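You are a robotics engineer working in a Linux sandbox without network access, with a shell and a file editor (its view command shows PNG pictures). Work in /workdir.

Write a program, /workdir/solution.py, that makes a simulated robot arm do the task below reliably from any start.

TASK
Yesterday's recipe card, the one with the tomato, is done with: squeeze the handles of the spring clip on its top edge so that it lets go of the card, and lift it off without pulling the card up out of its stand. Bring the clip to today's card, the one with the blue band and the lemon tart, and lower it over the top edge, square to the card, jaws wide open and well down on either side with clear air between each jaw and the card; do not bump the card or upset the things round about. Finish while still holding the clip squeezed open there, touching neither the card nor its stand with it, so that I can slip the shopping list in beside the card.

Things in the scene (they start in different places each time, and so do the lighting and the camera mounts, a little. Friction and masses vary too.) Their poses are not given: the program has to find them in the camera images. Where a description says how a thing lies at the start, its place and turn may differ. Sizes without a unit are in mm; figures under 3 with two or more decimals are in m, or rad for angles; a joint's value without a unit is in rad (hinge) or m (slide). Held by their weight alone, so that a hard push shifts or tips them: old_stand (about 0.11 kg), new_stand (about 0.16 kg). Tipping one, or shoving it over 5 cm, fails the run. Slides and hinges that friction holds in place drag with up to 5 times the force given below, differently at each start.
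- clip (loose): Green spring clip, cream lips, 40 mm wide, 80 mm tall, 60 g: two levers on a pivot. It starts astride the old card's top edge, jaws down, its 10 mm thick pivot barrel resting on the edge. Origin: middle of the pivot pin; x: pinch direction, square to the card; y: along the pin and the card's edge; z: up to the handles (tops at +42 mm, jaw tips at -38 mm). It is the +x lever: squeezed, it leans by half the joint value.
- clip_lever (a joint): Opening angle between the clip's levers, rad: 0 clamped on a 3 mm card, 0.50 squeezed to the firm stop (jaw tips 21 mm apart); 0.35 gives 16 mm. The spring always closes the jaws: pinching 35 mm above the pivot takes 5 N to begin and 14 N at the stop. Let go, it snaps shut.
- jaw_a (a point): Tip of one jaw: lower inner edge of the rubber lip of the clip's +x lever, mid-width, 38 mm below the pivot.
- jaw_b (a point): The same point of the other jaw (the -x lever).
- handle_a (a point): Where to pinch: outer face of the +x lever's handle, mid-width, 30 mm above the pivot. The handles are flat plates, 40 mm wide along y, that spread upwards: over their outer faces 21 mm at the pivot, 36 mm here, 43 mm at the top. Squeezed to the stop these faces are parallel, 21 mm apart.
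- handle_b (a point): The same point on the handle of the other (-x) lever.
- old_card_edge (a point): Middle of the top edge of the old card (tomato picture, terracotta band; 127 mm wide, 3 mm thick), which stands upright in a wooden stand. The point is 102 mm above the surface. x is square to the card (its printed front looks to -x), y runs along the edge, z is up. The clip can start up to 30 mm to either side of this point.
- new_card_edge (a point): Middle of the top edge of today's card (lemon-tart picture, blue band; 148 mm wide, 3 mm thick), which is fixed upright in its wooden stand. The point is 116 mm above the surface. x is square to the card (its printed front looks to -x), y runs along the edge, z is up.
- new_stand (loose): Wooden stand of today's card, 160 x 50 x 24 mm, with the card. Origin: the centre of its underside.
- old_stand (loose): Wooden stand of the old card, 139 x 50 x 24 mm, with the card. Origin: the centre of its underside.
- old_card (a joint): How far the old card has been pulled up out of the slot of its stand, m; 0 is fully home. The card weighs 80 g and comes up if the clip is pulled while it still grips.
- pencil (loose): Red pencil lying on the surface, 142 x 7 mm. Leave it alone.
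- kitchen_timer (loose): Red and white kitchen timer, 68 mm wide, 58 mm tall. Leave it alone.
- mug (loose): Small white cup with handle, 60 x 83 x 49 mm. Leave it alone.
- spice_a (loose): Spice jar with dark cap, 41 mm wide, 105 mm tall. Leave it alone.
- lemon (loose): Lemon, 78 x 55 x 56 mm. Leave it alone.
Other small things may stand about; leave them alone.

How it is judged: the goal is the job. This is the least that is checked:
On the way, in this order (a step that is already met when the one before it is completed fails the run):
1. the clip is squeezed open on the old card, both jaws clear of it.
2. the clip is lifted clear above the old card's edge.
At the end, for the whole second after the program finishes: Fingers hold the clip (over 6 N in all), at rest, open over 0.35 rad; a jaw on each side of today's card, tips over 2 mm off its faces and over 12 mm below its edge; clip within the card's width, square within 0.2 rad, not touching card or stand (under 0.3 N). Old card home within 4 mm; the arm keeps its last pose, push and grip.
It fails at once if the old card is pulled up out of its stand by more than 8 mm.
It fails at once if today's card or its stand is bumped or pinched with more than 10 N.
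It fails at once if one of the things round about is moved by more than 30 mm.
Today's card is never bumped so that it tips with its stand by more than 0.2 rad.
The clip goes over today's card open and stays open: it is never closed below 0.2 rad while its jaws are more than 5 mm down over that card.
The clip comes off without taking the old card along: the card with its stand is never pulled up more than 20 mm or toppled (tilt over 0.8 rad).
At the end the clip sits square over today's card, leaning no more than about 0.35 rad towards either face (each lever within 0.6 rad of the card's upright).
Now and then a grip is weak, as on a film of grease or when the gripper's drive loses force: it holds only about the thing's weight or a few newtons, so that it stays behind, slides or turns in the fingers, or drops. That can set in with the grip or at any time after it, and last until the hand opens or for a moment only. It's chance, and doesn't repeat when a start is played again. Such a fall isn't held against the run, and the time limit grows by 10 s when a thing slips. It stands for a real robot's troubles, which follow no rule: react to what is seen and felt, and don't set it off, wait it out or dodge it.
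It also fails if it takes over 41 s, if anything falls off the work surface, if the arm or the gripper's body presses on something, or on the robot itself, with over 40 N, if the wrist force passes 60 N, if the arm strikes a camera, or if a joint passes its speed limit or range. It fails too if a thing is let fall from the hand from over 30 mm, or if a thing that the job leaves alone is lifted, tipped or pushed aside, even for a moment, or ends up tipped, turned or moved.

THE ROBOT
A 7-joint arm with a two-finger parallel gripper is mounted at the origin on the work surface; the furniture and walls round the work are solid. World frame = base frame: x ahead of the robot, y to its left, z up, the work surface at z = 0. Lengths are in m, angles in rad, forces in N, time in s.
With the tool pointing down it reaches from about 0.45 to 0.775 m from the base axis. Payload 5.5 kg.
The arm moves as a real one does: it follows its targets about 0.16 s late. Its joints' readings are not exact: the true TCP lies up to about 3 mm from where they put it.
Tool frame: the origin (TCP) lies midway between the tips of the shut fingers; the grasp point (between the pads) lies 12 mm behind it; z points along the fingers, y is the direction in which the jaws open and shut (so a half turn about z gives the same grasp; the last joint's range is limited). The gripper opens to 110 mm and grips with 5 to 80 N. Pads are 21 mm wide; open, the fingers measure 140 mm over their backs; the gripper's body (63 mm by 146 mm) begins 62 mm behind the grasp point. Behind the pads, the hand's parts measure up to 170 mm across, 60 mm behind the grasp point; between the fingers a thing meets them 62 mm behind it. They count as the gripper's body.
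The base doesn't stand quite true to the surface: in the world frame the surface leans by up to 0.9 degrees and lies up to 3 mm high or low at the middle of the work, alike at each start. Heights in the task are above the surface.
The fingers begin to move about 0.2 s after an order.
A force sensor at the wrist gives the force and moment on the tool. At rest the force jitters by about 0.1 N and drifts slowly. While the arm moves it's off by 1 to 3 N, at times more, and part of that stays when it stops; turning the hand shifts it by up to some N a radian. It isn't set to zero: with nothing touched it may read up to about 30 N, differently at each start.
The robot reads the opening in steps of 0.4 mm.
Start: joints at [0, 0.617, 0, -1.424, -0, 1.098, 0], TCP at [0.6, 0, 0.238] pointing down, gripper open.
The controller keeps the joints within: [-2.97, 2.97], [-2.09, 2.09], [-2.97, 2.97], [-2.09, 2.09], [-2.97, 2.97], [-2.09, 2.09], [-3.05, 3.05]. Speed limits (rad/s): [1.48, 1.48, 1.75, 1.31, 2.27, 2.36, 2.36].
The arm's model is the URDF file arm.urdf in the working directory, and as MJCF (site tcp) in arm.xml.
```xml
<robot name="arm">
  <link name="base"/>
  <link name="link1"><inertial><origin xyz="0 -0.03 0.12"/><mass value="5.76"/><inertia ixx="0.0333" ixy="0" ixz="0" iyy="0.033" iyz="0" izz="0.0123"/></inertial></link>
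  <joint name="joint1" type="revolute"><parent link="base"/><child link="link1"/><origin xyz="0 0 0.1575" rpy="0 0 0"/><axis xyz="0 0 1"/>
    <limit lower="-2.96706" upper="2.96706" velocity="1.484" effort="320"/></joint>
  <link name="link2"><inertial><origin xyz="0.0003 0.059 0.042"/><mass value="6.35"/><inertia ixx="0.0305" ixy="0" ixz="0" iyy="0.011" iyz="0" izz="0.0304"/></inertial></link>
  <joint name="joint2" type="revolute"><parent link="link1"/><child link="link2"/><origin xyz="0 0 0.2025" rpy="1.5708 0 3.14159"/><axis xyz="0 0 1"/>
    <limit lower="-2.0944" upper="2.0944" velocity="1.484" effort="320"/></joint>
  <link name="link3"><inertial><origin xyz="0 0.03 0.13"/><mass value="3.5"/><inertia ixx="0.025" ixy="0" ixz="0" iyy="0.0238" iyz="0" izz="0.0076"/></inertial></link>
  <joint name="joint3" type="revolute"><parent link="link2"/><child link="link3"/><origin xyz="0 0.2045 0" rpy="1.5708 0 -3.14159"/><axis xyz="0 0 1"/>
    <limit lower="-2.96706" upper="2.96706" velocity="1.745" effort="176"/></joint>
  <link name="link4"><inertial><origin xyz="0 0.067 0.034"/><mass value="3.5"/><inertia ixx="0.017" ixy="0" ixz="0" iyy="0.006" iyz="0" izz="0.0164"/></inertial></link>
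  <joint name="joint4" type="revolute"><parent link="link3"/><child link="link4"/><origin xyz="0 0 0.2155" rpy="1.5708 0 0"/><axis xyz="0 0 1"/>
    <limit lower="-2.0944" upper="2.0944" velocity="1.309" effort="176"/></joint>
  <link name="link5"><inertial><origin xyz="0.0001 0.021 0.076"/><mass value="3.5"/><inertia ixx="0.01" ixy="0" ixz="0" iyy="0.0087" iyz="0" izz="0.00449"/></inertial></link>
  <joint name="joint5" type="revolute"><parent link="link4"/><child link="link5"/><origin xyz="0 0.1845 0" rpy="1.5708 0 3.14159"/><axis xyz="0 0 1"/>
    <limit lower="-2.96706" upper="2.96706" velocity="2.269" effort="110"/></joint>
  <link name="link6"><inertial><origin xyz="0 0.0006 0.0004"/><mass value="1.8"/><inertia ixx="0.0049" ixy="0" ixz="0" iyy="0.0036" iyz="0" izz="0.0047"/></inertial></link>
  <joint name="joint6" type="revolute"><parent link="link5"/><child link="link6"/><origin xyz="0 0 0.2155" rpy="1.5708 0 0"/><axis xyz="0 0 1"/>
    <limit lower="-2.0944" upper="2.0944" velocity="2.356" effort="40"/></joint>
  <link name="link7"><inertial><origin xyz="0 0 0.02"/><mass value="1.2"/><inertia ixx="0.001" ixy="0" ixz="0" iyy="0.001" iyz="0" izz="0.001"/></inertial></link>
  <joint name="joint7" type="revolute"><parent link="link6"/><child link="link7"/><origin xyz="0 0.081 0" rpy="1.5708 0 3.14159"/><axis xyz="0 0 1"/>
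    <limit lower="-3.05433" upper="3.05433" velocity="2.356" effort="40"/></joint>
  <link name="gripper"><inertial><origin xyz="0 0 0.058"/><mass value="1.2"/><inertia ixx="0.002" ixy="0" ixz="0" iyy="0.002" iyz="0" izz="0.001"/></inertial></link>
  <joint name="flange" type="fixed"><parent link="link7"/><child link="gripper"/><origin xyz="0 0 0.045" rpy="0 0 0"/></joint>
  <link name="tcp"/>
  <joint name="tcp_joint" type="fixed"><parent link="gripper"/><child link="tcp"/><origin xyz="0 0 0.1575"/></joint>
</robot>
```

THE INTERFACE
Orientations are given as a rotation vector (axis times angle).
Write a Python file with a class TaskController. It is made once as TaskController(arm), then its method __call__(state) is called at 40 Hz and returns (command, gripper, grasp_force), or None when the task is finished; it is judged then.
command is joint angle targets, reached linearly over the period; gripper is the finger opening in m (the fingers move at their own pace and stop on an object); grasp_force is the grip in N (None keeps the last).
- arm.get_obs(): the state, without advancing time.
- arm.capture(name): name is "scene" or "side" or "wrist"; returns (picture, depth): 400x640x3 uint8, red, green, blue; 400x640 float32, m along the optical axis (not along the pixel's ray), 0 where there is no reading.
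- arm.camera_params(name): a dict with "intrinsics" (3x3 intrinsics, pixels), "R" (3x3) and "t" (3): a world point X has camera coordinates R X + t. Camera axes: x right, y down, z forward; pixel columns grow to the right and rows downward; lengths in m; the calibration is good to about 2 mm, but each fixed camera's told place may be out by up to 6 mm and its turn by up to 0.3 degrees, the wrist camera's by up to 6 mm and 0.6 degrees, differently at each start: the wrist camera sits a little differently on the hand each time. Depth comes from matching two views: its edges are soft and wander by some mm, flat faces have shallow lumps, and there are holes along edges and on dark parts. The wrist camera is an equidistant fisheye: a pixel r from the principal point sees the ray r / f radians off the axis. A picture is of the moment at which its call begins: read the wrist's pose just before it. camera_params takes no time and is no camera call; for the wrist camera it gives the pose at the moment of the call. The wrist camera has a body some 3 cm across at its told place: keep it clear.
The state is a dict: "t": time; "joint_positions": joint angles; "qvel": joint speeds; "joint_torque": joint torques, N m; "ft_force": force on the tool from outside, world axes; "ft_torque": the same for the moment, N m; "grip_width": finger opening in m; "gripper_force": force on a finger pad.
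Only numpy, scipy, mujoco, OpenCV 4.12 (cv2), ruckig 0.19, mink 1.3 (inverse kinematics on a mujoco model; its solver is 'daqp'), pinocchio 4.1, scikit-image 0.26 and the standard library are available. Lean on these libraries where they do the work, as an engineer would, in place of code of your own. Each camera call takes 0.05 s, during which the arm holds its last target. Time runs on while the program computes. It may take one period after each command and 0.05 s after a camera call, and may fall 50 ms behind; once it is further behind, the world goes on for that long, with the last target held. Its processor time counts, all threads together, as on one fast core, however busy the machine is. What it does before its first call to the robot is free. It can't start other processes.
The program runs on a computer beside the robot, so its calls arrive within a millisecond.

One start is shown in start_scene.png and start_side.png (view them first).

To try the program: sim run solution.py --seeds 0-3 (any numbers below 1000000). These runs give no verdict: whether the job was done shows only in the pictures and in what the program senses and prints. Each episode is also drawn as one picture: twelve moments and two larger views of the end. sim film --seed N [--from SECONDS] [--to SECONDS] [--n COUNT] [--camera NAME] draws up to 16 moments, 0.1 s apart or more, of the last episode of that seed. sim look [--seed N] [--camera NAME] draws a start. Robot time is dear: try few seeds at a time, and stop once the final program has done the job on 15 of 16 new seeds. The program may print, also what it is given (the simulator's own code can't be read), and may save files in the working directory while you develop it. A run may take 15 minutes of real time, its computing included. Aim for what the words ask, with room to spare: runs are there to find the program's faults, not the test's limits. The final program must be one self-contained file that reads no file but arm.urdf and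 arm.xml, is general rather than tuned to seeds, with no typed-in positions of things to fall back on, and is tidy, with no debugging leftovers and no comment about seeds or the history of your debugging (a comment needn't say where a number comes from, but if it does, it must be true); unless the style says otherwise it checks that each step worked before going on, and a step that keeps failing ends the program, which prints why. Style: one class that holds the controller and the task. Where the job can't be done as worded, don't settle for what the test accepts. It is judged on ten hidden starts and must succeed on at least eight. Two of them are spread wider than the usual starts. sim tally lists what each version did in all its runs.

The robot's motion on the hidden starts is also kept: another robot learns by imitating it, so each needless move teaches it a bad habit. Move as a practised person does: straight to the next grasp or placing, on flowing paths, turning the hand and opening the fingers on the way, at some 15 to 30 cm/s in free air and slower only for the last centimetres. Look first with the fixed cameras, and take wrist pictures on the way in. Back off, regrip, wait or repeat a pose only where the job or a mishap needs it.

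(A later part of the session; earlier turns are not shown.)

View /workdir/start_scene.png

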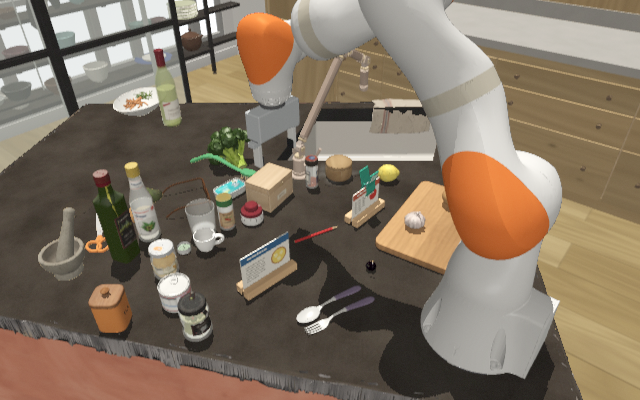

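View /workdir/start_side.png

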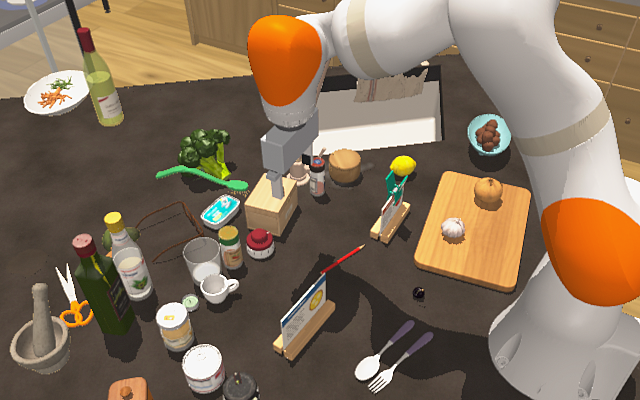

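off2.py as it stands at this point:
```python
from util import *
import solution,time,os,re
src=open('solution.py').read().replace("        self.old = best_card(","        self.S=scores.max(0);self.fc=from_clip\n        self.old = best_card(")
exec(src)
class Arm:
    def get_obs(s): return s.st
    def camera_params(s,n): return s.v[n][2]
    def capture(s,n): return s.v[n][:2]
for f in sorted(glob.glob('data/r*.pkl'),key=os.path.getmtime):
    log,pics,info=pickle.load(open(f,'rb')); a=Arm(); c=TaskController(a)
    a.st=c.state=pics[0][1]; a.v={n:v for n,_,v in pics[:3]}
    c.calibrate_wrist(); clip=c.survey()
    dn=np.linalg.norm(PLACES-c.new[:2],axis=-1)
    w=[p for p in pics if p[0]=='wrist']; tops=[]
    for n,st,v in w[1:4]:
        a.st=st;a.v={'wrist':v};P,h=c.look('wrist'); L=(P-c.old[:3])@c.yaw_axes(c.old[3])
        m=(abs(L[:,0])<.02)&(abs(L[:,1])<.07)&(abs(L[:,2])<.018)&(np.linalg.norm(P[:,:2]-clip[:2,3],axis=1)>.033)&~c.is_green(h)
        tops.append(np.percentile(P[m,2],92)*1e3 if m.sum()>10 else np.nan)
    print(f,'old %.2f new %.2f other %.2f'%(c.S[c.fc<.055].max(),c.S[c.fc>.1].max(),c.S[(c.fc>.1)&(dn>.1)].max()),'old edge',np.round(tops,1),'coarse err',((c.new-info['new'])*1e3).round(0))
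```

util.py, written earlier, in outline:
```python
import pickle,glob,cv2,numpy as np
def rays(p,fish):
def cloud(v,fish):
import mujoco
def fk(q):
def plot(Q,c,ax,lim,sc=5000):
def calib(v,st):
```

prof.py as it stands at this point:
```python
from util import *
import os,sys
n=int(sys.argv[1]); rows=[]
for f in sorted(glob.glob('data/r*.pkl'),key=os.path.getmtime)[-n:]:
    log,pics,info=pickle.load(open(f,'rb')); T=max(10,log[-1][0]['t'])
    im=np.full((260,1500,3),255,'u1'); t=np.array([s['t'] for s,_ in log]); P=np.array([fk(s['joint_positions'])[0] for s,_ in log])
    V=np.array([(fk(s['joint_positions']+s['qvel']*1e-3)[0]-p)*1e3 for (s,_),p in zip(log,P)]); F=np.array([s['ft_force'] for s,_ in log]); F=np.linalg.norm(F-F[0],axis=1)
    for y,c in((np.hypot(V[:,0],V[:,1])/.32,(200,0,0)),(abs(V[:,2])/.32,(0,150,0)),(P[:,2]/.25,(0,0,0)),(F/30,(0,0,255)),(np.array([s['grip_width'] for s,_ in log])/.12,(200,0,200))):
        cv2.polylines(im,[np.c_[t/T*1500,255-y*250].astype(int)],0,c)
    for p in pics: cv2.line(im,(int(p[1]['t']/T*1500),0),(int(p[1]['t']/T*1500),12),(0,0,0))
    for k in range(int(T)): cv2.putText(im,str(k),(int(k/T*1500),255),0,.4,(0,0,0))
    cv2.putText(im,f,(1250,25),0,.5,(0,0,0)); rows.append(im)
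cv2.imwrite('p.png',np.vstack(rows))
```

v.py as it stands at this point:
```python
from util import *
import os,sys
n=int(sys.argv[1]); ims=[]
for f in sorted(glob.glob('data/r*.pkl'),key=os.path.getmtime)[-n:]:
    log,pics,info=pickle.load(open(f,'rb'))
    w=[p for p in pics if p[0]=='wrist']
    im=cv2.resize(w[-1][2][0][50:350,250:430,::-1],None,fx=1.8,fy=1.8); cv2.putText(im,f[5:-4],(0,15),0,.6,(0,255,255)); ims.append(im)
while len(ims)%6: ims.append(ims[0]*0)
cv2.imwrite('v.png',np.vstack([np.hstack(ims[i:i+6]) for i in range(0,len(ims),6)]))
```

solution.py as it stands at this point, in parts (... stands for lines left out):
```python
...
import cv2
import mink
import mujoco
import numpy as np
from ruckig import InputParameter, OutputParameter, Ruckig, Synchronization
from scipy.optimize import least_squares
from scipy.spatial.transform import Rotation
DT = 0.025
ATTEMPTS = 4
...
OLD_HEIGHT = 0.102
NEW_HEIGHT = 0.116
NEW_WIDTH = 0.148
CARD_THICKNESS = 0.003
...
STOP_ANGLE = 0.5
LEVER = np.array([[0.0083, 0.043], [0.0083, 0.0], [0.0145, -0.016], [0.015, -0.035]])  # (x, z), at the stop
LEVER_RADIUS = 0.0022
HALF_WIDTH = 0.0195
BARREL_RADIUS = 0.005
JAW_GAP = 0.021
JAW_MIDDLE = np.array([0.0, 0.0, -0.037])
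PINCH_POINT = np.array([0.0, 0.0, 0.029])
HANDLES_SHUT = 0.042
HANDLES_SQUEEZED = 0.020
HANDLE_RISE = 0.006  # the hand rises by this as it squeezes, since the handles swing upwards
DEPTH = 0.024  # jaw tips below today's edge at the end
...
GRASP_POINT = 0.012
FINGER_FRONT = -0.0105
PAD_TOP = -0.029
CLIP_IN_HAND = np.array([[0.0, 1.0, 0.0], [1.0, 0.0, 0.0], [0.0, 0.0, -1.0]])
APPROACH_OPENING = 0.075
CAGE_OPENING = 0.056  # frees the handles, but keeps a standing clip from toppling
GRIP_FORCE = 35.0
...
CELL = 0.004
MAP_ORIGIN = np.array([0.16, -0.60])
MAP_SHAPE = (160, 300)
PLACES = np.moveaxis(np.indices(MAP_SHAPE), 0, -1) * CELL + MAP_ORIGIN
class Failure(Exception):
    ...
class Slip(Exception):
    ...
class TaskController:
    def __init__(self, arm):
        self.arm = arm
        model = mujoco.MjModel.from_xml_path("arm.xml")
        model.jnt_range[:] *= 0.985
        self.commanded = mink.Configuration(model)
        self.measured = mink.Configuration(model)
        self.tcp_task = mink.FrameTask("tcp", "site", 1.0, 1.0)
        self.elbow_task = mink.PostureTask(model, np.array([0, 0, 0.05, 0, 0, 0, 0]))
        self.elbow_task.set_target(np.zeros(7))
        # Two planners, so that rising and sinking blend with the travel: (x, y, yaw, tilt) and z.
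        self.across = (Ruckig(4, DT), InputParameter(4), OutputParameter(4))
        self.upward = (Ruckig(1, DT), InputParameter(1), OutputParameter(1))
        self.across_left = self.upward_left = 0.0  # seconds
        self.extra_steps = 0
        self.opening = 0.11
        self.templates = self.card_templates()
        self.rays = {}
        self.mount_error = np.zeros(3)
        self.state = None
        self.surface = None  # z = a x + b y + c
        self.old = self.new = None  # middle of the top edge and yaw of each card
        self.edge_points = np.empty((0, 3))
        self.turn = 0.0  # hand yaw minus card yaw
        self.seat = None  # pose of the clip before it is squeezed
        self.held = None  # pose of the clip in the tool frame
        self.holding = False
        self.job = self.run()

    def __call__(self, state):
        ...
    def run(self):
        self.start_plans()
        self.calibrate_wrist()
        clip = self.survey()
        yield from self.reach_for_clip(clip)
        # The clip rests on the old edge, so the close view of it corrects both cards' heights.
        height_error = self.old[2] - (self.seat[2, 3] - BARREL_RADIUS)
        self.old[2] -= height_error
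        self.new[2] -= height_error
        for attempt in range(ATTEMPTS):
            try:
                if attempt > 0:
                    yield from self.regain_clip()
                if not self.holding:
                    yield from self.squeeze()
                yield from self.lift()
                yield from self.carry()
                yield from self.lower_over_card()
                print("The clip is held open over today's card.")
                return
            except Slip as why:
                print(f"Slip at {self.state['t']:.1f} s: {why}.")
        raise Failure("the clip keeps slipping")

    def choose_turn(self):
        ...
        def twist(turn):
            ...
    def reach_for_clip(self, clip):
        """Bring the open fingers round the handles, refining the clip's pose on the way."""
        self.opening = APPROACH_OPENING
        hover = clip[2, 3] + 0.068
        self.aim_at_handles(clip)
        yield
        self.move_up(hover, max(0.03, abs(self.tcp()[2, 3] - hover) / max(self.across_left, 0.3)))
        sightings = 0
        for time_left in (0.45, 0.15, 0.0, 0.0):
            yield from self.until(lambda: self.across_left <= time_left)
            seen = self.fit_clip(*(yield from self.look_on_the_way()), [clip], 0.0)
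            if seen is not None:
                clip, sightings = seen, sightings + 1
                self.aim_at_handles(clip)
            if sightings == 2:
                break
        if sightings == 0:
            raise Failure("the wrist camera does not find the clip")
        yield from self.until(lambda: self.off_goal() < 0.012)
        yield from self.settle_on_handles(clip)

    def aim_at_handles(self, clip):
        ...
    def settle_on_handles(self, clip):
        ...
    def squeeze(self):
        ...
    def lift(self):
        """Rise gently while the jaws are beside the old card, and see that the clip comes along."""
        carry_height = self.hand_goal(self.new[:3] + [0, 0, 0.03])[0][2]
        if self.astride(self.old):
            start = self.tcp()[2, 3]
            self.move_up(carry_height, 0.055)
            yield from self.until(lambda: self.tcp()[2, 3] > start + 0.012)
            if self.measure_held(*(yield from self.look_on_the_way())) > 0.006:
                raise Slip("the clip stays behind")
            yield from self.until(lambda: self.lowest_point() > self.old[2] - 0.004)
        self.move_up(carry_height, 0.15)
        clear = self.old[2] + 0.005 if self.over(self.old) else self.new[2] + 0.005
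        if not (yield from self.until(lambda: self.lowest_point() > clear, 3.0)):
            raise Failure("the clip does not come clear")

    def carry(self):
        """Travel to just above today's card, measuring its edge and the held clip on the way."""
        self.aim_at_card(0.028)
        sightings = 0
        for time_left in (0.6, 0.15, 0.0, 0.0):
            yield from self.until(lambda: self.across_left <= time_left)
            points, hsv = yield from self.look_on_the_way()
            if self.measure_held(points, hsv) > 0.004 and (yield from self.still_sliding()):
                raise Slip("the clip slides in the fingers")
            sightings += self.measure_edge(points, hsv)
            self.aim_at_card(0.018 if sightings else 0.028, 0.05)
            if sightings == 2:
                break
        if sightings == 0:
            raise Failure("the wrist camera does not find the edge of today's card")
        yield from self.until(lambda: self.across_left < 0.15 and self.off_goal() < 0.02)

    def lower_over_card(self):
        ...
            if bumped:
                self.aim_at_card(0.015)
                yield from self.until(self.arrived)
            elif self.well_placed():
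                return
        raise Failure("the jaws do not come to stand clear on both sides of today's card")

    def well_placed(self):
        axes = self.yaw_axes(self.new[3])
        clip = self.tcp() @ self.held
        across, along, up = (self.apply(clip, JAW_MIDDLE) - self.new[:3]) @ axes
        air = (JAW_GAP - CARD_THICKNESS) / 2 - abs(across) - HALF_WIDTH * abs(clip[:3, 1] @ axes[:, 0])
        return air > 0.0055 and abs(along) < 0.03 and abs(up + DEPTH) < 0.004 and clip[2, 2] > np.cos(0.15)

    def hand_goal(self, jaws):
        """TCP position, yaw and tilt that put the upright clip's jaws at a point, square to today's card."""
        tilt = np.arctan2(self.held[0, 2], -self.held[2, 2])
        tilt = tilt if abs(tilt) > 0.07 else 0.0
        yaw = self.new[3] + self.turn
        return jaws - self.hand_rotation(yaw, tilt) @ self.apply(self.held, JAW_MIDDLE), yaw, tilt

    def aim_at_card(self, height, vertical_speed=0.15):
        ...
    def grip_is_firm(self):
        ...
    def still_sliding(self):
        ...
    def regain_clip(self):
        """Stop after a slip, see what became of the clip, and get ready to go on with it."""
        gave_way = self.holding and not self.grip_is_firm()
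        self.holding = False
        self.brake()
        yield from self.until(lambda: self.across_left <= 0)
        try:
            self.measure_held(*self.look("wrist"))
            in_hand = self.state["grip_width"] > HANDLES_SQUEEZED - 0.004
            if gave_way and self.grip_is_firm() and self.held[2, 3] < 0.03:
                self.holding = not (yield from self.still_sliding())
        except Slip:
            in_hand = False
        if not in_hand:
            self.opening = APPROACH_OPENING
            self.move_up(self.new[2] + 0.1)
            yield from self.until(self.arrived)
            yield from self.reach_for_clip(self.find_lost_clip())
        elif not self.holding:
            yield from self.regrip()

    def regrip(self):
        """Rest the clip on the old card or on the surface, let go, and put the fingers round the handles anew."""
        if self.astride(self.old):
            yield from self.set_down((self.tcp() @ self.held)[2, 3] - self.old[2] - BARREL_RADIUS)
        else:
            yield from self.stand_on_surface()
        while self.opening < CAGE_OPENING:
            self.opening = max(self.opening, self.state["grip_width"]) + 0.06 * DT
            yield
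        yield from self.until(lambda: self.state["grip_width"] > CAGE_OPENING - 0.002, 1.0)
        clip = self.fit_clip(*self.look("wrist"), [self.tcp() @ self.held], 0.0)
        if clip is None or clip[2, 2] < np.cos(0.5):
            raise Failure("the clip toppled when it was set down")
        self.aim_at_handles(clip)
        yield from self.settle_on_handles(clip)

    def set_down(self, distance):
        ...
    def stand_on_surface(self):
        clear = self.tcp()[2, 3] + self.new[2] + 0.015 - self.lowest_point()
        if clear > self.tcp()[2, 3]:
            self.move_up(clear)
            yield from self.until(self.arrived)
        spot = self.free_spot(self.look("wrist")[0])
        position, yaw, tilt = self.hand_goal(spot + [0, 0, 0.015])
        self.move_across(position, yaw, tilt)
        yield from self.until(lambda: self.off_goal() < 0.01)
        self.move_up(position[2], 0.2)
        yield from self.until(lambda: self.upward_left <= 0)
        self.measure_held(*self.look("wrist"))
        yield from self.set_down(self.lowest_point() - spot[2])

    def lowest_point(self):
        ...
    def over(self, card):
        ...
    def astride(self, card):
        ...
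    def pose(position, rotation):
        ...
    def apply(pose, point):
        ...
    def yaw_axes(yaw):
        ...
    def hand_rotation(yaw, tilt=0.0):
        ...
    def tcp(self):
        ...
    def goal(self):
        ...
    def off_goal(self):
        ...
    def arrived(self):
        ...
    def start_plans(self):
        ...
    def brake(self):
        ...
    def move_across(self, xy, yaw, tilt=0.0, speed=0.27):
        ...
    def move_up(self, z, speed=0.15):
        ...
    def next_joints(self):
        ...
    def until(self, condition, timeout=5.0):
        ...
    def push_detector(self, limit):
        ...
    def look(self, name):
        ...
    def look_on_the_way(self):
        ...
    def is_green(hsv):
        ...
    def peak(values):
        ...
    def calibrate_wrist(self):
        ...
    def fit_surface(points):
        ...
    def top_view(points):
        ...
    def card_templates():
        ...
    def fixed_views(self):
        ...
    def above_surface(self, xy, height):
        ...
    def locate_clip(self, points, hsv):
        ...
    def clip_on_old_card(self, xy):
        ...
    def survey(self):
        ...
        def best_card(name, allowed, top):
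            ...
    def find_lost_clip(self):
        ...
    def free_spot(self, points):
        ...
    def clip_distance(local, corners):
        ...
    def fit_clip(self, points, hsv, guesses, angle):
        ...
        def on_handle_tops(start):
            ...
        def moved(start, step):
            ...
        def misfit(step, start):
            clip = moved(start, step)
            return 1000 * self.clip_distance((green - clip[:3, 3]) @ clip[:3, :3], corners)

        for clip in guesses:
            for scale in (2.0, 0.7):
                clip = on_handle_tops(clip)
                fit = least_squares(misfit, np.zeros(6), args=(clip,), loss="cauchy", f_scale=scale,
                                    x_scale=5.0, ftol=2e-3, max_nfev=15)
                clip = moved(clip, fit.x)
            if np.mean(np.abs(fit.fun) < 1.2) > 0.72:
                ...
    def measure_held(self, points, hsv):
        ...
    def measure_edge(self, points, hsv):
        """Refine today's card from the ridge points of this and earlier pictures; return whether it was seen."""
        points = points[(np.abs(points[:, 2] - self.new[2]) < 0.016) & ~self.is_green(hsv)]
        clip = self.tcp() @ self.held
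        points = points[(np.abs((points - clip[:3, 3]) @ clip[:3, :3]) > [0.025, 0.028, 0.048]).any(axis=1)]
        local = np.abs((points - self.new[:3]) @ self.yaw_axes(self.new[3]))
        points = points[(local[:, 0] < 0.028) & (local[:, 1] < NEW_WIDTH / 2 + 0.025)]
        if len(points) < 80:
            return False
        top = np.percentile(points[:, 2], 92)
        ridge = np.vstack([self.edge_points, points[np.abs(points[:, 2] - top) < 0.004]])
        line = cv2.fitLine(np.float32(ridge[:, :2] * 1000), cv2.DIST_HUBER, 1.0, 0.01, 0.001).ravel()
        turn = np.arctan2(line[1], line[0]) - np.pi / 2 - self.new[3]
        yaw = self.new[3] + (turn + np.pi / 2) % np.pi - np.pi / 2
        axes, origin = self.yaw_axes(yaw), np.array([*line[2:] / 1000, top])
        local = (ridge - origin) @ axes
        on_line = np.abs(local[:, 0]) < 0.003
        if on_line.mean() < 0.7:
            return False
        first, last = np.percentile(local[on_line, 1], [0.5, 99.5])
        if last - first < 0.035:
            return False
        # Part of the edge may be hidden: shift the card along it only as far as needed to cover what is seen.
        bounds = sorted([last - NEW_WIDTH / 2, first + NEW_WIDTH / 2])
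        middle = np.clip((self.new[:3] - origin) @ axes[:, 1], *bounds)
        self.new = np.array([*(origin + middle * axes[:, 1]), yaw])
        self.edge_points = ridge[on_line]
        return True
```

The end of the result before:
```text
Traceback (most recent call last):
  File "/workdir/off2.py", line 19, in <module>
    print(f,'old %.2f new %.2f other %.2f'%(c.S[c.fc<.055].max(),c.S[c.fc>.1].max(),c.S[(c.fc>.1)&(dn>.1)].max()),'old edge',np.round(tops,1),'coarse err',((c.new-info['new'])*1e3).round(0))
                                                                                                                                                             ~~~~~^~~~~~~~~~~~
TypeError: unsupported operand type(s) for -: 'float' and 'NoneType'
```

```bash
cd /workdir; rm data/r1110586.pkl; OMP_NUM_THREADS=1 python off2.py
```

```text
data/r2308954.pkl old 1.45 new 1.37 other 0.72 old edge [106.6 106.6 107.2] coarse err [-18.  42.  -9.  -3.]
data/r387526.pkl old 1.45 new 1.52 other 0.75 old edge [105.1 105.4 105.6] coarse err [ -3.   5.  -1. -72.]
data/r1325785.pkl old 1.01 new 1.43 other 0.78 old edge [107.3 107.4 107.3] coarse err [ -2.  11.  -8. -21.]
data/r1190878.pkl old 1.36 new 1.38 other 0.70 old edge [106.8 107.  107.2] coarse err [ -4.   3.  -7. -51.]
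data/r1175371.pkl old 1.51 new 1.31 other 0.63 old edge [106.4 106.9 107.1] coarse err [-2.  7. -2. 40.]
data/r1442011.pkl old 1.38 new 1.25 other 0.65 old edge [107.  107.3 109.3] coarse err [  5.  12.   1. -32.]
data/r952269.pkl old 1.46 new 1.50 other 0.69 old edge [106.6 106.8 106.7] coarse err [-8.  5. -4. 11.]
data/r2230882.pkl old 1.43 new 1.42 other 0.68 old edge [106.5 106.5 106.5] coarse err [  1.  10.  -3. -29.]
data/r1364899.pkl old 1.57 new 1.49 other 0.78 old edge [105.4 105.7 106.1] coarse err [ -3.   3.  -3. -24.]
data/r658800.pkl old 1.68 new 1.47 other 0.75 old edge [107.9 107.7 108. ] coarse err [ 1.  5. -1. 13.]
data/r1154033.pkl old 1.32 new 1.43 other 0.66 old edge [107.4 108.2 108.3] coarse err [-6. 12. -9. 44.]
data/r1485063.pkl old 1.42 new 1.35 other 0.69 old edge [106.2 106.4 106.3] coarse err [ -2.   5.  -4. -39.]
data/r2299444.pkl old 1.41 new 1.31 other 0.62 old edge [107.1 107.5 107.7] coarse err [-7.  5. -0. -4.]
data/r1017288.pkl old 1.37 new 1.44 other 0.61 old edge [105.  105.4 106. ] coarse err [ -4.  14.  -6. -29.]
data/r633689.pkl old 1.51 new 1.55 other 0.73 old edge [107.5 107.8 107.7] coarse err [ -8.   9.  -6. -53.]
data/r1397562.pkl old 1.69 new 1.46 other 0.80 old edge [108.4 106.9 117.1] coarse err [  2.   6.  -0. -79.]
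data/r1125685.pkl old 1.41 new 1.26 other 0.71 old edge [106.6 106.8 107.2] coarse err [ -3.  11.  -8. -72.]
data/r1898916.pkl old 1.56 new 1.40 other 0.77 old edge [104.3 105.5 106.9] coarse err [ -4.   6.  -6. -36.]
data/r975682.pkl old 1.40 new 1.33 other 0.63 old edge [107.7 107.7 107.8] coarse err [-2.  7. -6. -5.]
```

```bash
cd /workdir; cat > v.py <<'E'
from util import *
row=[]
for f in ('r1397562','r1898916'):
  log,pics,info=pickle.load(open(f'data/{f}.pkl','rb')); o=info['old']; yaw=o[3]
  for _,st,v in [p for p in pics if p[0]=='wrist'][2:4]:
    P=cloud(v,1)-np.r_[o[:2],0]; P=P@np.array([[np.cos(yaw),-np.sin(yaw),0],[np.sin(yaw),np.cos(yaw),0],[0,0,-1]])
    m=(v[1]>0)&(abs(P[...,0])<.02)&(abs(P[...,1])<.1); col=np.clip(v[0][...,::-1]*1.+40,0,255)
    row.append(plot(P[m],col[m],(1,2),(-.09,.09,-.18,-.06),4000))
cv2.imwrite('v.png',cv2.dilate(np.vstack([np.hstack(row[:2]),np.hstack(row[2:])]),np.ones((2,2))))
E
python v.py
```

View /workdir/v.png

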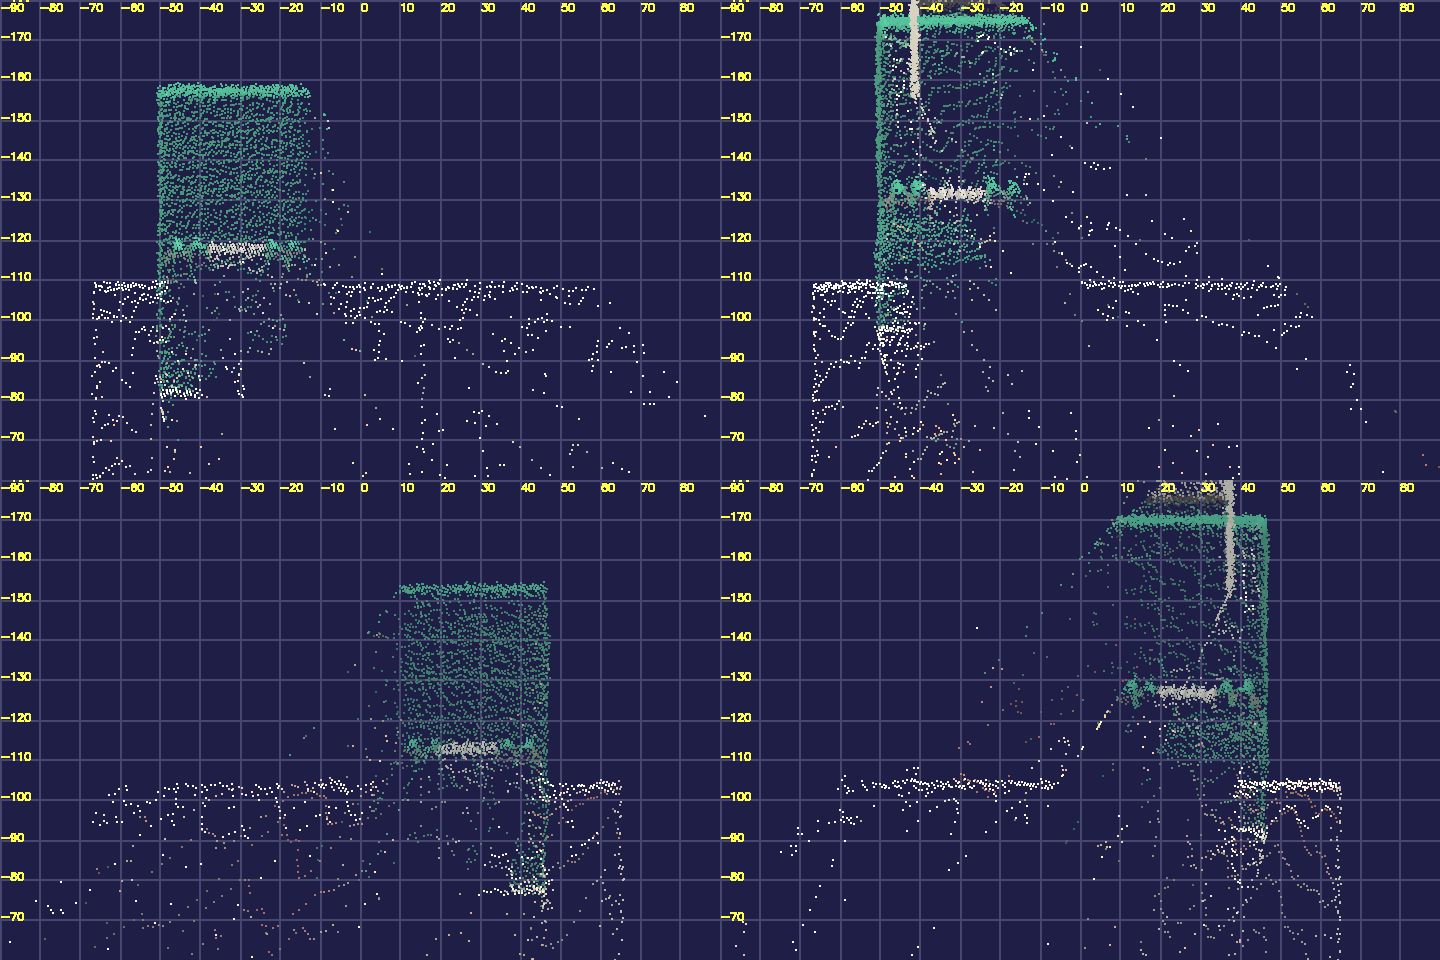

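```bash
cd /workdir; python - <<'E'
s=open('solution.py').read()
a="        top = np.percentile(points[:, 2], 92)\n"
assert a in s
s=s.replace(a,"        top = self.peak(points[points[:, 2] >= np.median(points[:, 2]), 2])\n")
s=s.replace("""        model.jnt_range[:] *= 0.985
""","""        model.jnt_range[:] *= 0.985  # keep the IK a little inside the joint limits
""")
open('solution.py','w').write(s)
E
OMP_NUM_THREADS=1 python off.py | grep True | awk '{print}' | sed 's/.*True//' | head -24
mk(){ (cat solution.py wrap.py; echo "KIND,ONSET,DUR='$2',$3,$4"; cat inj.py) > inj_$1.py; }
mk a force -1 99; mk b force 0.6 99; mk c force 1.7 99; mk d force 1.9 0.15; mk e open 0.3 0.4
i=20; for m in a b c d e; do sim run inj_$m.py --seeds $i-$i 2>&1 | grep -v -e printed -e "1 run"; i=$((i+1)); done; python prof.py 5
```

View /workdir/p.png

```text
 [ 553.2 -159.3  119.2  217.4] ms 15
 [ 553.  -159.8  119.6  215. ] ms 16
 [ 553.6 -161.5  119.7  214.8] ms 17
 [ 553.8 -162.   119.7  213.8] ms 15
 [ 443.6 -229.1  120.8  169.3] ms 16
 [ 443.5 -229.2  120.7  169.2] ms 16
 [ 443.3 -229.5  121.2  174.3] ms 17
 [ 443.1 -229.5  121.4  177.5] ms 16
 [ 475.1  227.4  120.3 -219.5] ms 16
 [ 474.6  227.5  120.3 -208.2] ms 15
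 [ 474.5  227.5  120.6 -204.7] ms 15
 [ 474.5  227.5  120.7 -202.3] ms 20
 [ 440.4  210.8  120.1 -265.2] ms 16
 [ 440.4  210.8  119.8 -261.1] ms 17
 [ 440.4  210.8  120.4 -264.2] ms 17
 [ 440.4  210.8  120.4 -263.9] ms 18
 [ 516.2  -50.9  119.3 -239.9] ms 17
 [ 516.5  -51.   119.9 -236.5] ms 19
 [ 516.7  -51.2  120.1 -232.6] ms 20
 [ 516.8  -51.3  120.  -233.5] ms 20
 [ 432.6  218.8  120.6 -382.3] ms 16
 [ 432.5  218.9  119.9 -380.1] ms 20
 [ 432.3  218.6  120.8 -380.9] ms 20
 [ 432.2  218.3  120.7 -381. ] ms 17
seed 20: ran (11.54 s, 0.14 s of it while the program computed)
  peaks (forces smoothed over 0.04 s; joint_speed as a share of its limit): {'wrist_N': 13.93, 'joint_speed': 0.63}
    Slip at 4.5 s: the handles do not reach their stop.
    The clip is held open over today's card.
    LOG r1134721 end 10.04 held from 5.12 width 0.0199 0.0576 pad 0.0 mount [-0.0013 -0.0007 -0.0011]
seed 20 drawn, picture: /workdir/pics/film_40_20.png
seed 21: ran (11.02 s, 0.14 s of it while the program computed)
  peaks (forces smoothed over 0.04 s; joint_speed as a share of its limit): {'wrist_N': 13.62, 'joint_speed': 0.6}
    Slip at 3.8 s: the grip gave way.
    The clip is held open over today's card.
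    LOG r971121 end 9.52 held from 3.34 width 0.0199 0.0576 pad 0.0 mount [-0.0026 -0.0004 -0.0002]
seed 21 drawn, picture: /workdir/pics/film_41_21.png
seed 22: ran (14.65 s, 0.15 s of it while the program computed)
  peaks (forces smoothed over 0.04 s; joint_speed as a share of its limit): {'wrist_N': 19.78, 'joint_speed': 0.57}
    Slip at 5.1 s: the grip gave way.
    The clip is held open over today's card.
    LOG r2460595 end 13.15 held from 3.5 width 0.0199 0.0576 pad 0.0 mount [ 0.0013 -0.0011  0.0028]
seed 22 drawn, picture: /workdir/pics/film_42_22.png
seed 23: ran (9.47 s, 0.15 s of it while the program computed)
  peaks (forces smoothed over 0.04 s; joint_speed as a share of its limit): {'wrist_N': 2.08, 'joint_speed': 0.64}
    Slip at 5.5 s: the grip gave way.
    The clip is held open over today's card.
    LOG r1695437 end 7.97 held from 3.7 width 0.0199 0.0402 pad 3.8 mount [ 0.0005 -0.0009 -0.0034]
seed 23 drawn, picture: /workdir/pics/film_43_23.png
seed 24: ran (11.43 s, 0.16 s of it while the program computed)
  peaks (forces smoothed over 0.04 s; joint_speed as a share of its limit): {'wrist_N': 2.37, 'joint_speed': 0.68}
    Slip at 3.9 s: the grip gave way.
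    The clip is held open over today's card.
    LOG r636567 end 9.93 held from 3.43 width 0.0199 0.0601 pad 0.0 mount [-0.0052  0.0039  0.0035]
seed 24 drawn, picture: /workdir/pics/film_44_24.png
```

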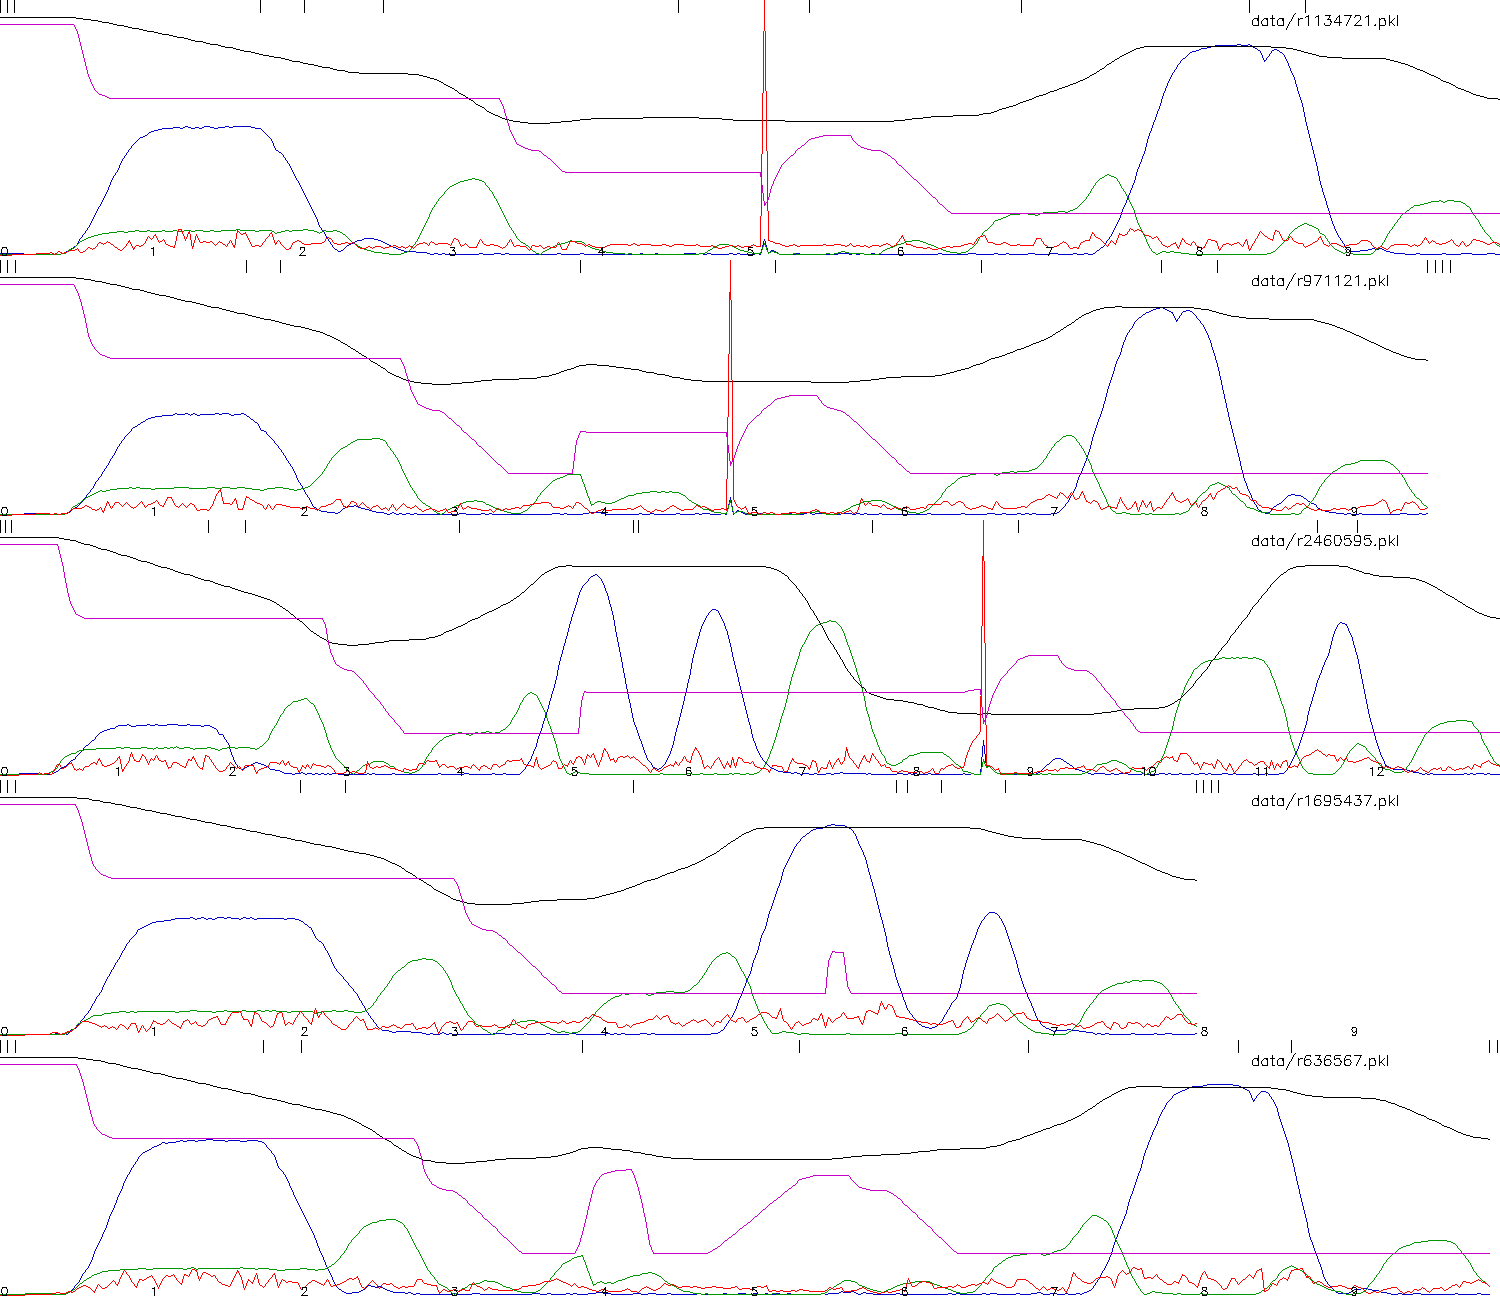

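```bash
cd /workdir; python - <<'E'
s=open('solution.py').read()
a=s.index("        # Part of the edge may be hidden"); b=s.index("        self.new = np.array([*(origin")
s=s[:a]+"""        # Part of the edge may be hidden, and its very middle is not needed: keep the place along it if it is near.
        slack = NEW_WIDTH / 2 + 0.012
        middle = np.clip((self.new[:3] - origin) @ axes[:, 1], *sorted([last - slack, first + slack]))
"""+s[b:]
open('solution.py','w').write(s)
E
cat > off3.py <<'E'
from util import *
import os
src=open('solution.py').read().replace("            if np.mean(np.abs(fit.fun) < 1.2)","            print('   inl',np.mean(np.abs(fit.fun) < 1.2).round(2),(clip[:3,3]*1e3).round(1),clip[2,:2].round(2),'dist',round(np.linalg.norm(self.tcp()[:2,3]-clip[:2,3])*1e3),'dyaw',round(self.tcp()[:3,0]@clip[:3,0],2))\n            if np.mean(np.abs(fit.fun) < 1.2)")
exec(src)
class Arm:
    def get_obs(s): return s.st
    def camera_params(s,n): return s.v[n][2]
    def capture(s,n): return s.v[n][:2]
ims=[]
for f in sorted(glob.glob('data/r*.pkl'),key=os.path.getmtime)[-9:]:
    log,pics,info=pickle.load(open(f,'rb')); a=Arm(); c=TaskController(a)
    a.st=c.state=pics[0][1]; a.v={n:v for n,_,v in pics[:3]}
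    c.calibrate_wrist(); clip=c.survey(); print(f,(clip[:3,3]*1e3).round(1))
    for n,st,v in [p for p in pics if p[0]=='wrist'][1:3]:
        a.st=st;a.v={'wrist':v}; r=c.fit_clip(*c.look('wrist'),[clip],0.); clip=clip if r is None else r
        if '1134721' in f: ims.append(v[0][...,::-1])
cv2.imwrite('v.png',np.hstack(ims))
E
python off3.py
```

View /workdir/v.png

```text
data/r1397562.pkl [441.4 115.1 111.5]
   inl 0.84 [439.3 118.2 113.7] [-0.   -0.01] dist 62 dyaw -0.35
   inl 0.84 [439.3 118.4 113.2] [-0.02  0.  ] dist 7 dyaw 0.01
data/r1125685.pkl [ 458.7 -107.9  104.1]
   inl 0.81 [ 465.  -109.   113.3] [0.01 0.01] dist 53 dyaw 0.41
   inl 0.83 [ 465.4 -109.1  113.2] [0.02 0.01] dist 6 dyaw 0.07
data/r1898916.pkl [ 572.2 -128.5  105.9]
   inl 0.82 [ 577.3 -133.5  111.9] [0.01 0.02] dist 46 dyaw 0.39
   inl 0.85 [ 577.5 -133.3  112.2] [0.01 0.  ] dist 10 dyaw 0.06
data/r975682.pkl [ 476.3 -321.5  106.2]
   inl 0.81 [ 481.  -321.4  114.4] [ 0.01 -0.  ] dist 77 dyaw 0.38
   inl 0.85 [ 481.4 -321.8  113.9] [0.01 0.01] dist 13 dyaw 0.09
data/r1134721.pkl [ 420.  -116.   113.1]
   inl 0.53 [ 426.2 -108.2  116.4] [ 0.02 -0.1 ] dist 38 dyaw 0.26
   inl 0.87 [ 425.1 -110.2  113.9] [0.02 0.  ] dist 3 dyaw 0.11
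data/r971121.pkl [463.7  79.1 109.5]
   inl 0.83 [469.   83.3 113.1] [-0.01 -0.  ] dist 37 dyaw -0.32
   inl 0.84 [468.8  84.  113.2] [-0.02 -0.  ] dist 13 dyaw -0.1
data/r2460595.pkl [539.3 -64.9 103.4]
   inl 0.84 [548.1 -59.2 112.5] [0.01 0.  ] dist 9 dyaw 0.4
   inl 0.85 [548.3 -59.  112.2] [0.01 0.01] dist 4 dyaw 0.1
data/r1695437.pkl [498.4 211.1 106.3]
   inl 0.8 [505.4 212.6 113.2] [-0.01 -0.01] dist 44 dyaw -0.38
   inl 0.8 [505.4 212.7 112.5] [-0.03 -0.  ] dist 11 dyaw -0.08
data/r636567.pkl [ 452. -212.  108.]
   inl 0.82 [ 451.1 -211.1  114.4] [0.02 0.01] dist 57 dyaw 0.35
   inl 0.82 [ 451.2 -211.1  114.1] [ 0.02 -0.01] dist 17 dyaw 0.11
```

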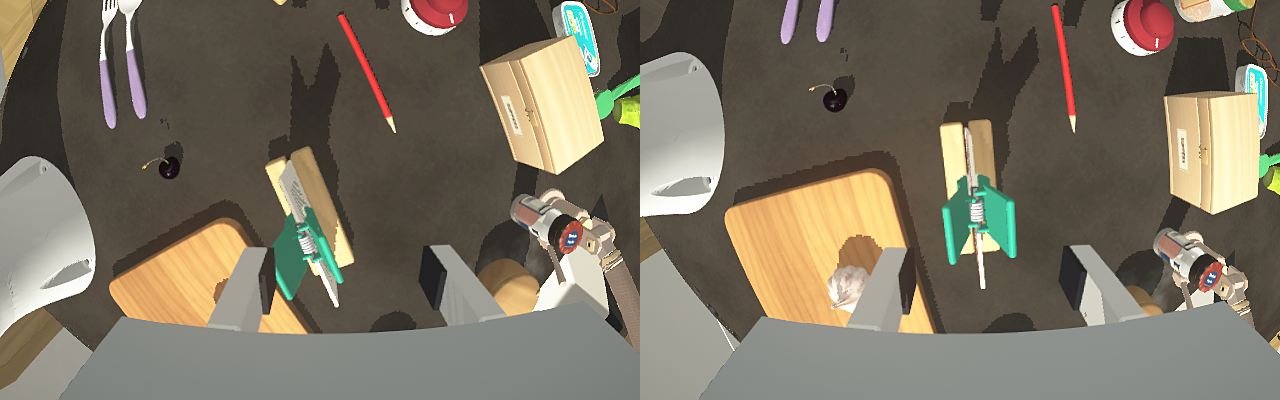

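```bash
cd /workdir; python - <<'E'
s=open('solution.py').read()
def rep(a,b):
    global s
    assert s.count(a)==1,(s.count(a),a); s=s.replace(a,b)
a=s.index("        sightings = 0\n        for time_left in (0.45"); b=s.index("        yield from self.until(lambda: self.off_goal() < 0.012)")
s=s[:a]+"""        for time_left in (0.45, 0.15, 0.0, 0.0):
            yield from self.until(lambda: self.across_left <= time_left)
            seen = self.fit_clip(*(yield from self.look_on_the_way()), [clip], 0.0)
            if seen is not None:
                clip = seen
                self.aim_at_handles(clip)
                if time_left <= 0.15:
                    break
        else:
            raise Failure("the wrist camera does not find the clip")
"""+s[b:]
a=s.index("        try:\n            self.measure_held(*self.look"); b=s.index("    def regrip")
s=s[:a]+"""        if self.state["grip_width"] < HANDLES_SQUEEZED - 0.004:
            self.move_up(self.new[2] + 0.1)
            yield from self.until(lambda: self.upward_left < 0.2)
            self.opening = APPROACH_OPENING
            yield from self.until(self.arrived)
            yield from self.reach_for_clip(self.find_lost_clip())
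            return
        self.measure_held(*self.look("wrist"))
        if gave_way and self.grip_is_firm() and self.held[2, 3] < 0.03:
            self.holding = not (yield from self.still_sliding())
        if not self.holding:
            yield from self.regrip()

"""+s[b:]
rep("""        if self.astride(self.old):
            yield from self.set_down((self.tcp() @ self.held)[2, 3] - self.old[2] - BARREL_RADIUS)
        else:
""","""        if self.astride(self.old):
            yield from self.set_down((self.tcp() @ self.held)[2, 3] - self.old[2] - BARREL_RADIUS)
        elif self.astride(self.new) and self.state["grip_width"] > HANDLES_SHUT - 0.005:
            print("The clip has snapped shut on today's card; squeezing it open again there.")
        else:
""")
rep("""                print("The clip is held open over today's card.")
""","""                air, depth, _ = self.placement()
                print(f"Done: the jaws are {depth * 1000:.0f} mm down over today's card, {air * 1000:.1f} mm off it.")
""")
a=s.index("    def well_placed"); b=s.index("    def hand_goal")
s=s[:a]+'''    def placement(self):
        """The least air between a jaw and today's card, the jaws' depth, and their offset along the edge."""
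        axes = self.yaw_axes(self.new[3])
        clip = self.tcp() @ self.held
        across, along, up = (self.apply(clip, JAW_MIDDLE) - self.new[:3]) @ axes
        air = (JAW_GAP - CARD_THICKNESS) / 2 - abs(across) - HALF_WIDTH * abs(clip[:3, 1] @ axes[:, 0])
        return air, -up, abs(along)

    def well_placed(self):
        air, depth, along = self.placement()
        upright = (self.tcp() @ self.held)[2, 2] > np.cos(0.15)
        return self.grip_is_firm() and upright and air > 0.0055 and abs(depth - DEPTH) < 0.004 and along < 0.025

'''+s[b:]
open('solution.py','w').write(s)
E
awk 'length>120' solution.py; sim run solution.py --seeds 100-115 | grep -v -e printed
```

```text
seed 100: ran (8.71 s, 0.16 s of it while the program computed)
  peaks (forces smoothed over 0.04 s; joint_speed as a share of its limit): {'wrist_N': 2.33, 'joint_speed': 0.61}
    Done: the jaws are 23 mm down over today's card, 8.7 mm off it.
seed 101: ran (8.07 s, 0.14 s of it while the program computed)
  peaks (forces smoothed over 0.04 s; joint_speed as a share of its limit): {'wrist_N': 2.6, 'joint_speed': 0.55}
    Done: the jaws are 23 mm down over today's card, 8.7 mm off it.
seed 102: ran (8.15 s, 0.15 s of it while the program computed)
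  peaks (forces smoothed over 0.04 s; joint_speed as a share of its limit): {'wrist_N': 2.28, 'joint_speed': 0.7}
    Done: the jaws are 24 mm down over today's card, 8.8 mm off it.
seed 103: ran (8.45 s, 0.15 s of it while the program computed)
  peaks (forces smoothed over 0.04 s; joint_speed as a share of its limit): {'wrist_N': 2.32, 'joint_speed': 0.58}
    Done: the jaws are 23 mm down over today's card, 8.8 mm off it.
seed 104: ran (8.79 s, 0.14 s of it while the program computed)
  peaks (forces smoothed over 0.04 s; joint_speed as a share of its limit): {'wrist_N': 2.26, 'joint_speed': 0.6}
    Done: the jaws are 23 mm down over today's card, 8.8 mm off it.
seed 105: ran (8.97 s, 0.14 s of it while the program computed)
  peaks (forces smoothed over 0.04 s; joint_speed as a share of its limit): {'wrist_N': 2.35, 'joint_speed': 0.66}
    Done: the jaws are 23 mm down over today's card, 8.3 mm off it.
seed 106: ran (8.52 s, 0.15 s of it while the program computed)
  peaks (forces smoothed over 0.04 s; joint_speed as a share of its limit): {'wrist_N': 2.3, 'joint_speed': 0.59}
    Done: the jaws are 23 mm down over today's card, 8.9 mm off it.
seed 107: ran (8.87 s, 0.15 s of it while the program computed)
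  peaks (forces smoothed over 0.04 s; joint_speed as a share of its limit): {'wrist_N': 2.32, 'joint_speed': 0.71}
    Done: the jaws are 23 mm down over today's card, 8.5 mm off it.
seed 108: ran (8.62 s, 0.14 s of it while the program computed)
  peaks (forces smoothed over 0.04 s; joint_speed as a share of its limit): {'wrist_N': 2.43, 'joint_speed': 0.69}
    Done: the jaws are 24 mm down over today's card, 8.5 mm off it.
seed 109: ran (8.81 s, 0.16 s of it while the program computed)
  peaks (forces smoothed over 0.04 s; joint_speed as a share of its limit): {'wrist_N': 2.31, 'joint_speed': 0.73}
    Done: the jaws are 23 mm down over today's card, 8.7 mm off it.
seed 110: ran (8.28 s, 0.13 s of it while the program computed)
  peaks (forces smoothed over 0.04 s; joint_speed as a share of its limit): {'wrist_N': 2.28, 'joint_speed': 0.55}
    Done: the jaws are 23 mm down over today's card, 8.8 mm off it.
seed 111: ran (8.52 s, 0.14 s of it while the program computed)
  peaks (forces smoothed over 0.04 s; joint_speed as a share of its limit): {'wrist_N': 2.24, 'joint_speed': 0.64}
    Done: the jaws are 23 mm down over today's card, 8.8 mm off it.
seed 112: ran (8.32 s, 0.14 s of it while the program computed)
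  peaks (forces smoothed over 0.04 s; joint_speed as a share of its limit): {'wrist_N': 2.36, 'joint_speed': 0.58}
    Done: the jaws are 23 mm down over today's card, 8.5 mm off it.
seed 113: ran (9.02 s, 0.14 s of it while the program computed)
  peaks (forces smoothed over 0.04 s; joint_speed as a share of its limit): {'wrist_N': 2.35, 'joint_speed': 0.72}
    Done: the jaws are 23 mm down over today's card, 8.4 mm off it.
seed 114: ran (8.07 s, 0.14 s of it while the program computed)
  peaks (forces smoothed over 0.04 s; joint_speed as a share of its limit): {'wrist_N': 2.54, 'joint_speed': 0.59}
    Done: the jaws are 23 mm down over today's card, 8.7 mm off it.
seed 115: ran (8.99 s, 0.14 s of it while the program computed)
  peaks (forces smoothed over 0.04 s; joint_speed as a share of its limit): {'wrist_N': 2.41, 'joint_speed': 0.62}
    Done: the jaws are 23 mm down over today's card, 8.9 mm off it.
seed 100 drawn, picture: /workdir/pics/film_60_100.png
seed 101 drawn, picture: /workdir/pics/film_60_101.png
seed 102 drawn, picture: /workdir/pics/film_60_102.png
seed 103 drawn, picture: /workdir/pics/film_60_103.png
seed 104 drawn, picture: /workdir/pics/film_60_104.png
seed 105 drawn, picture: /workdir/pics/film_60_105.png
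seed 106 drawn, picture: /workdir/pics/film_60_106.png
seed 107 drawn, picture: /workdir/pics/film_60_107.png
seed 108 drawn, picture: /workdir/pics/film_60_108.png
seed 109 drawn, picture: /workdir/pics/film_60_109.png
seed 110 drawn, picture: /workdir/pics/film_60_110.png
seed 111 drawn, picture: /workdir/pics/film_60_111.png
seed 112 drawn, picture: /workdir/pics/film_60_112.png
seed 113 drawn, picture: /workdir/pics/film_60_113.png
seed 114 drawn, picture: /workdir/pics/film_60_114.png
seed 115 drawn, picture: /workdir/pics/film_60_115.png
16 run
```

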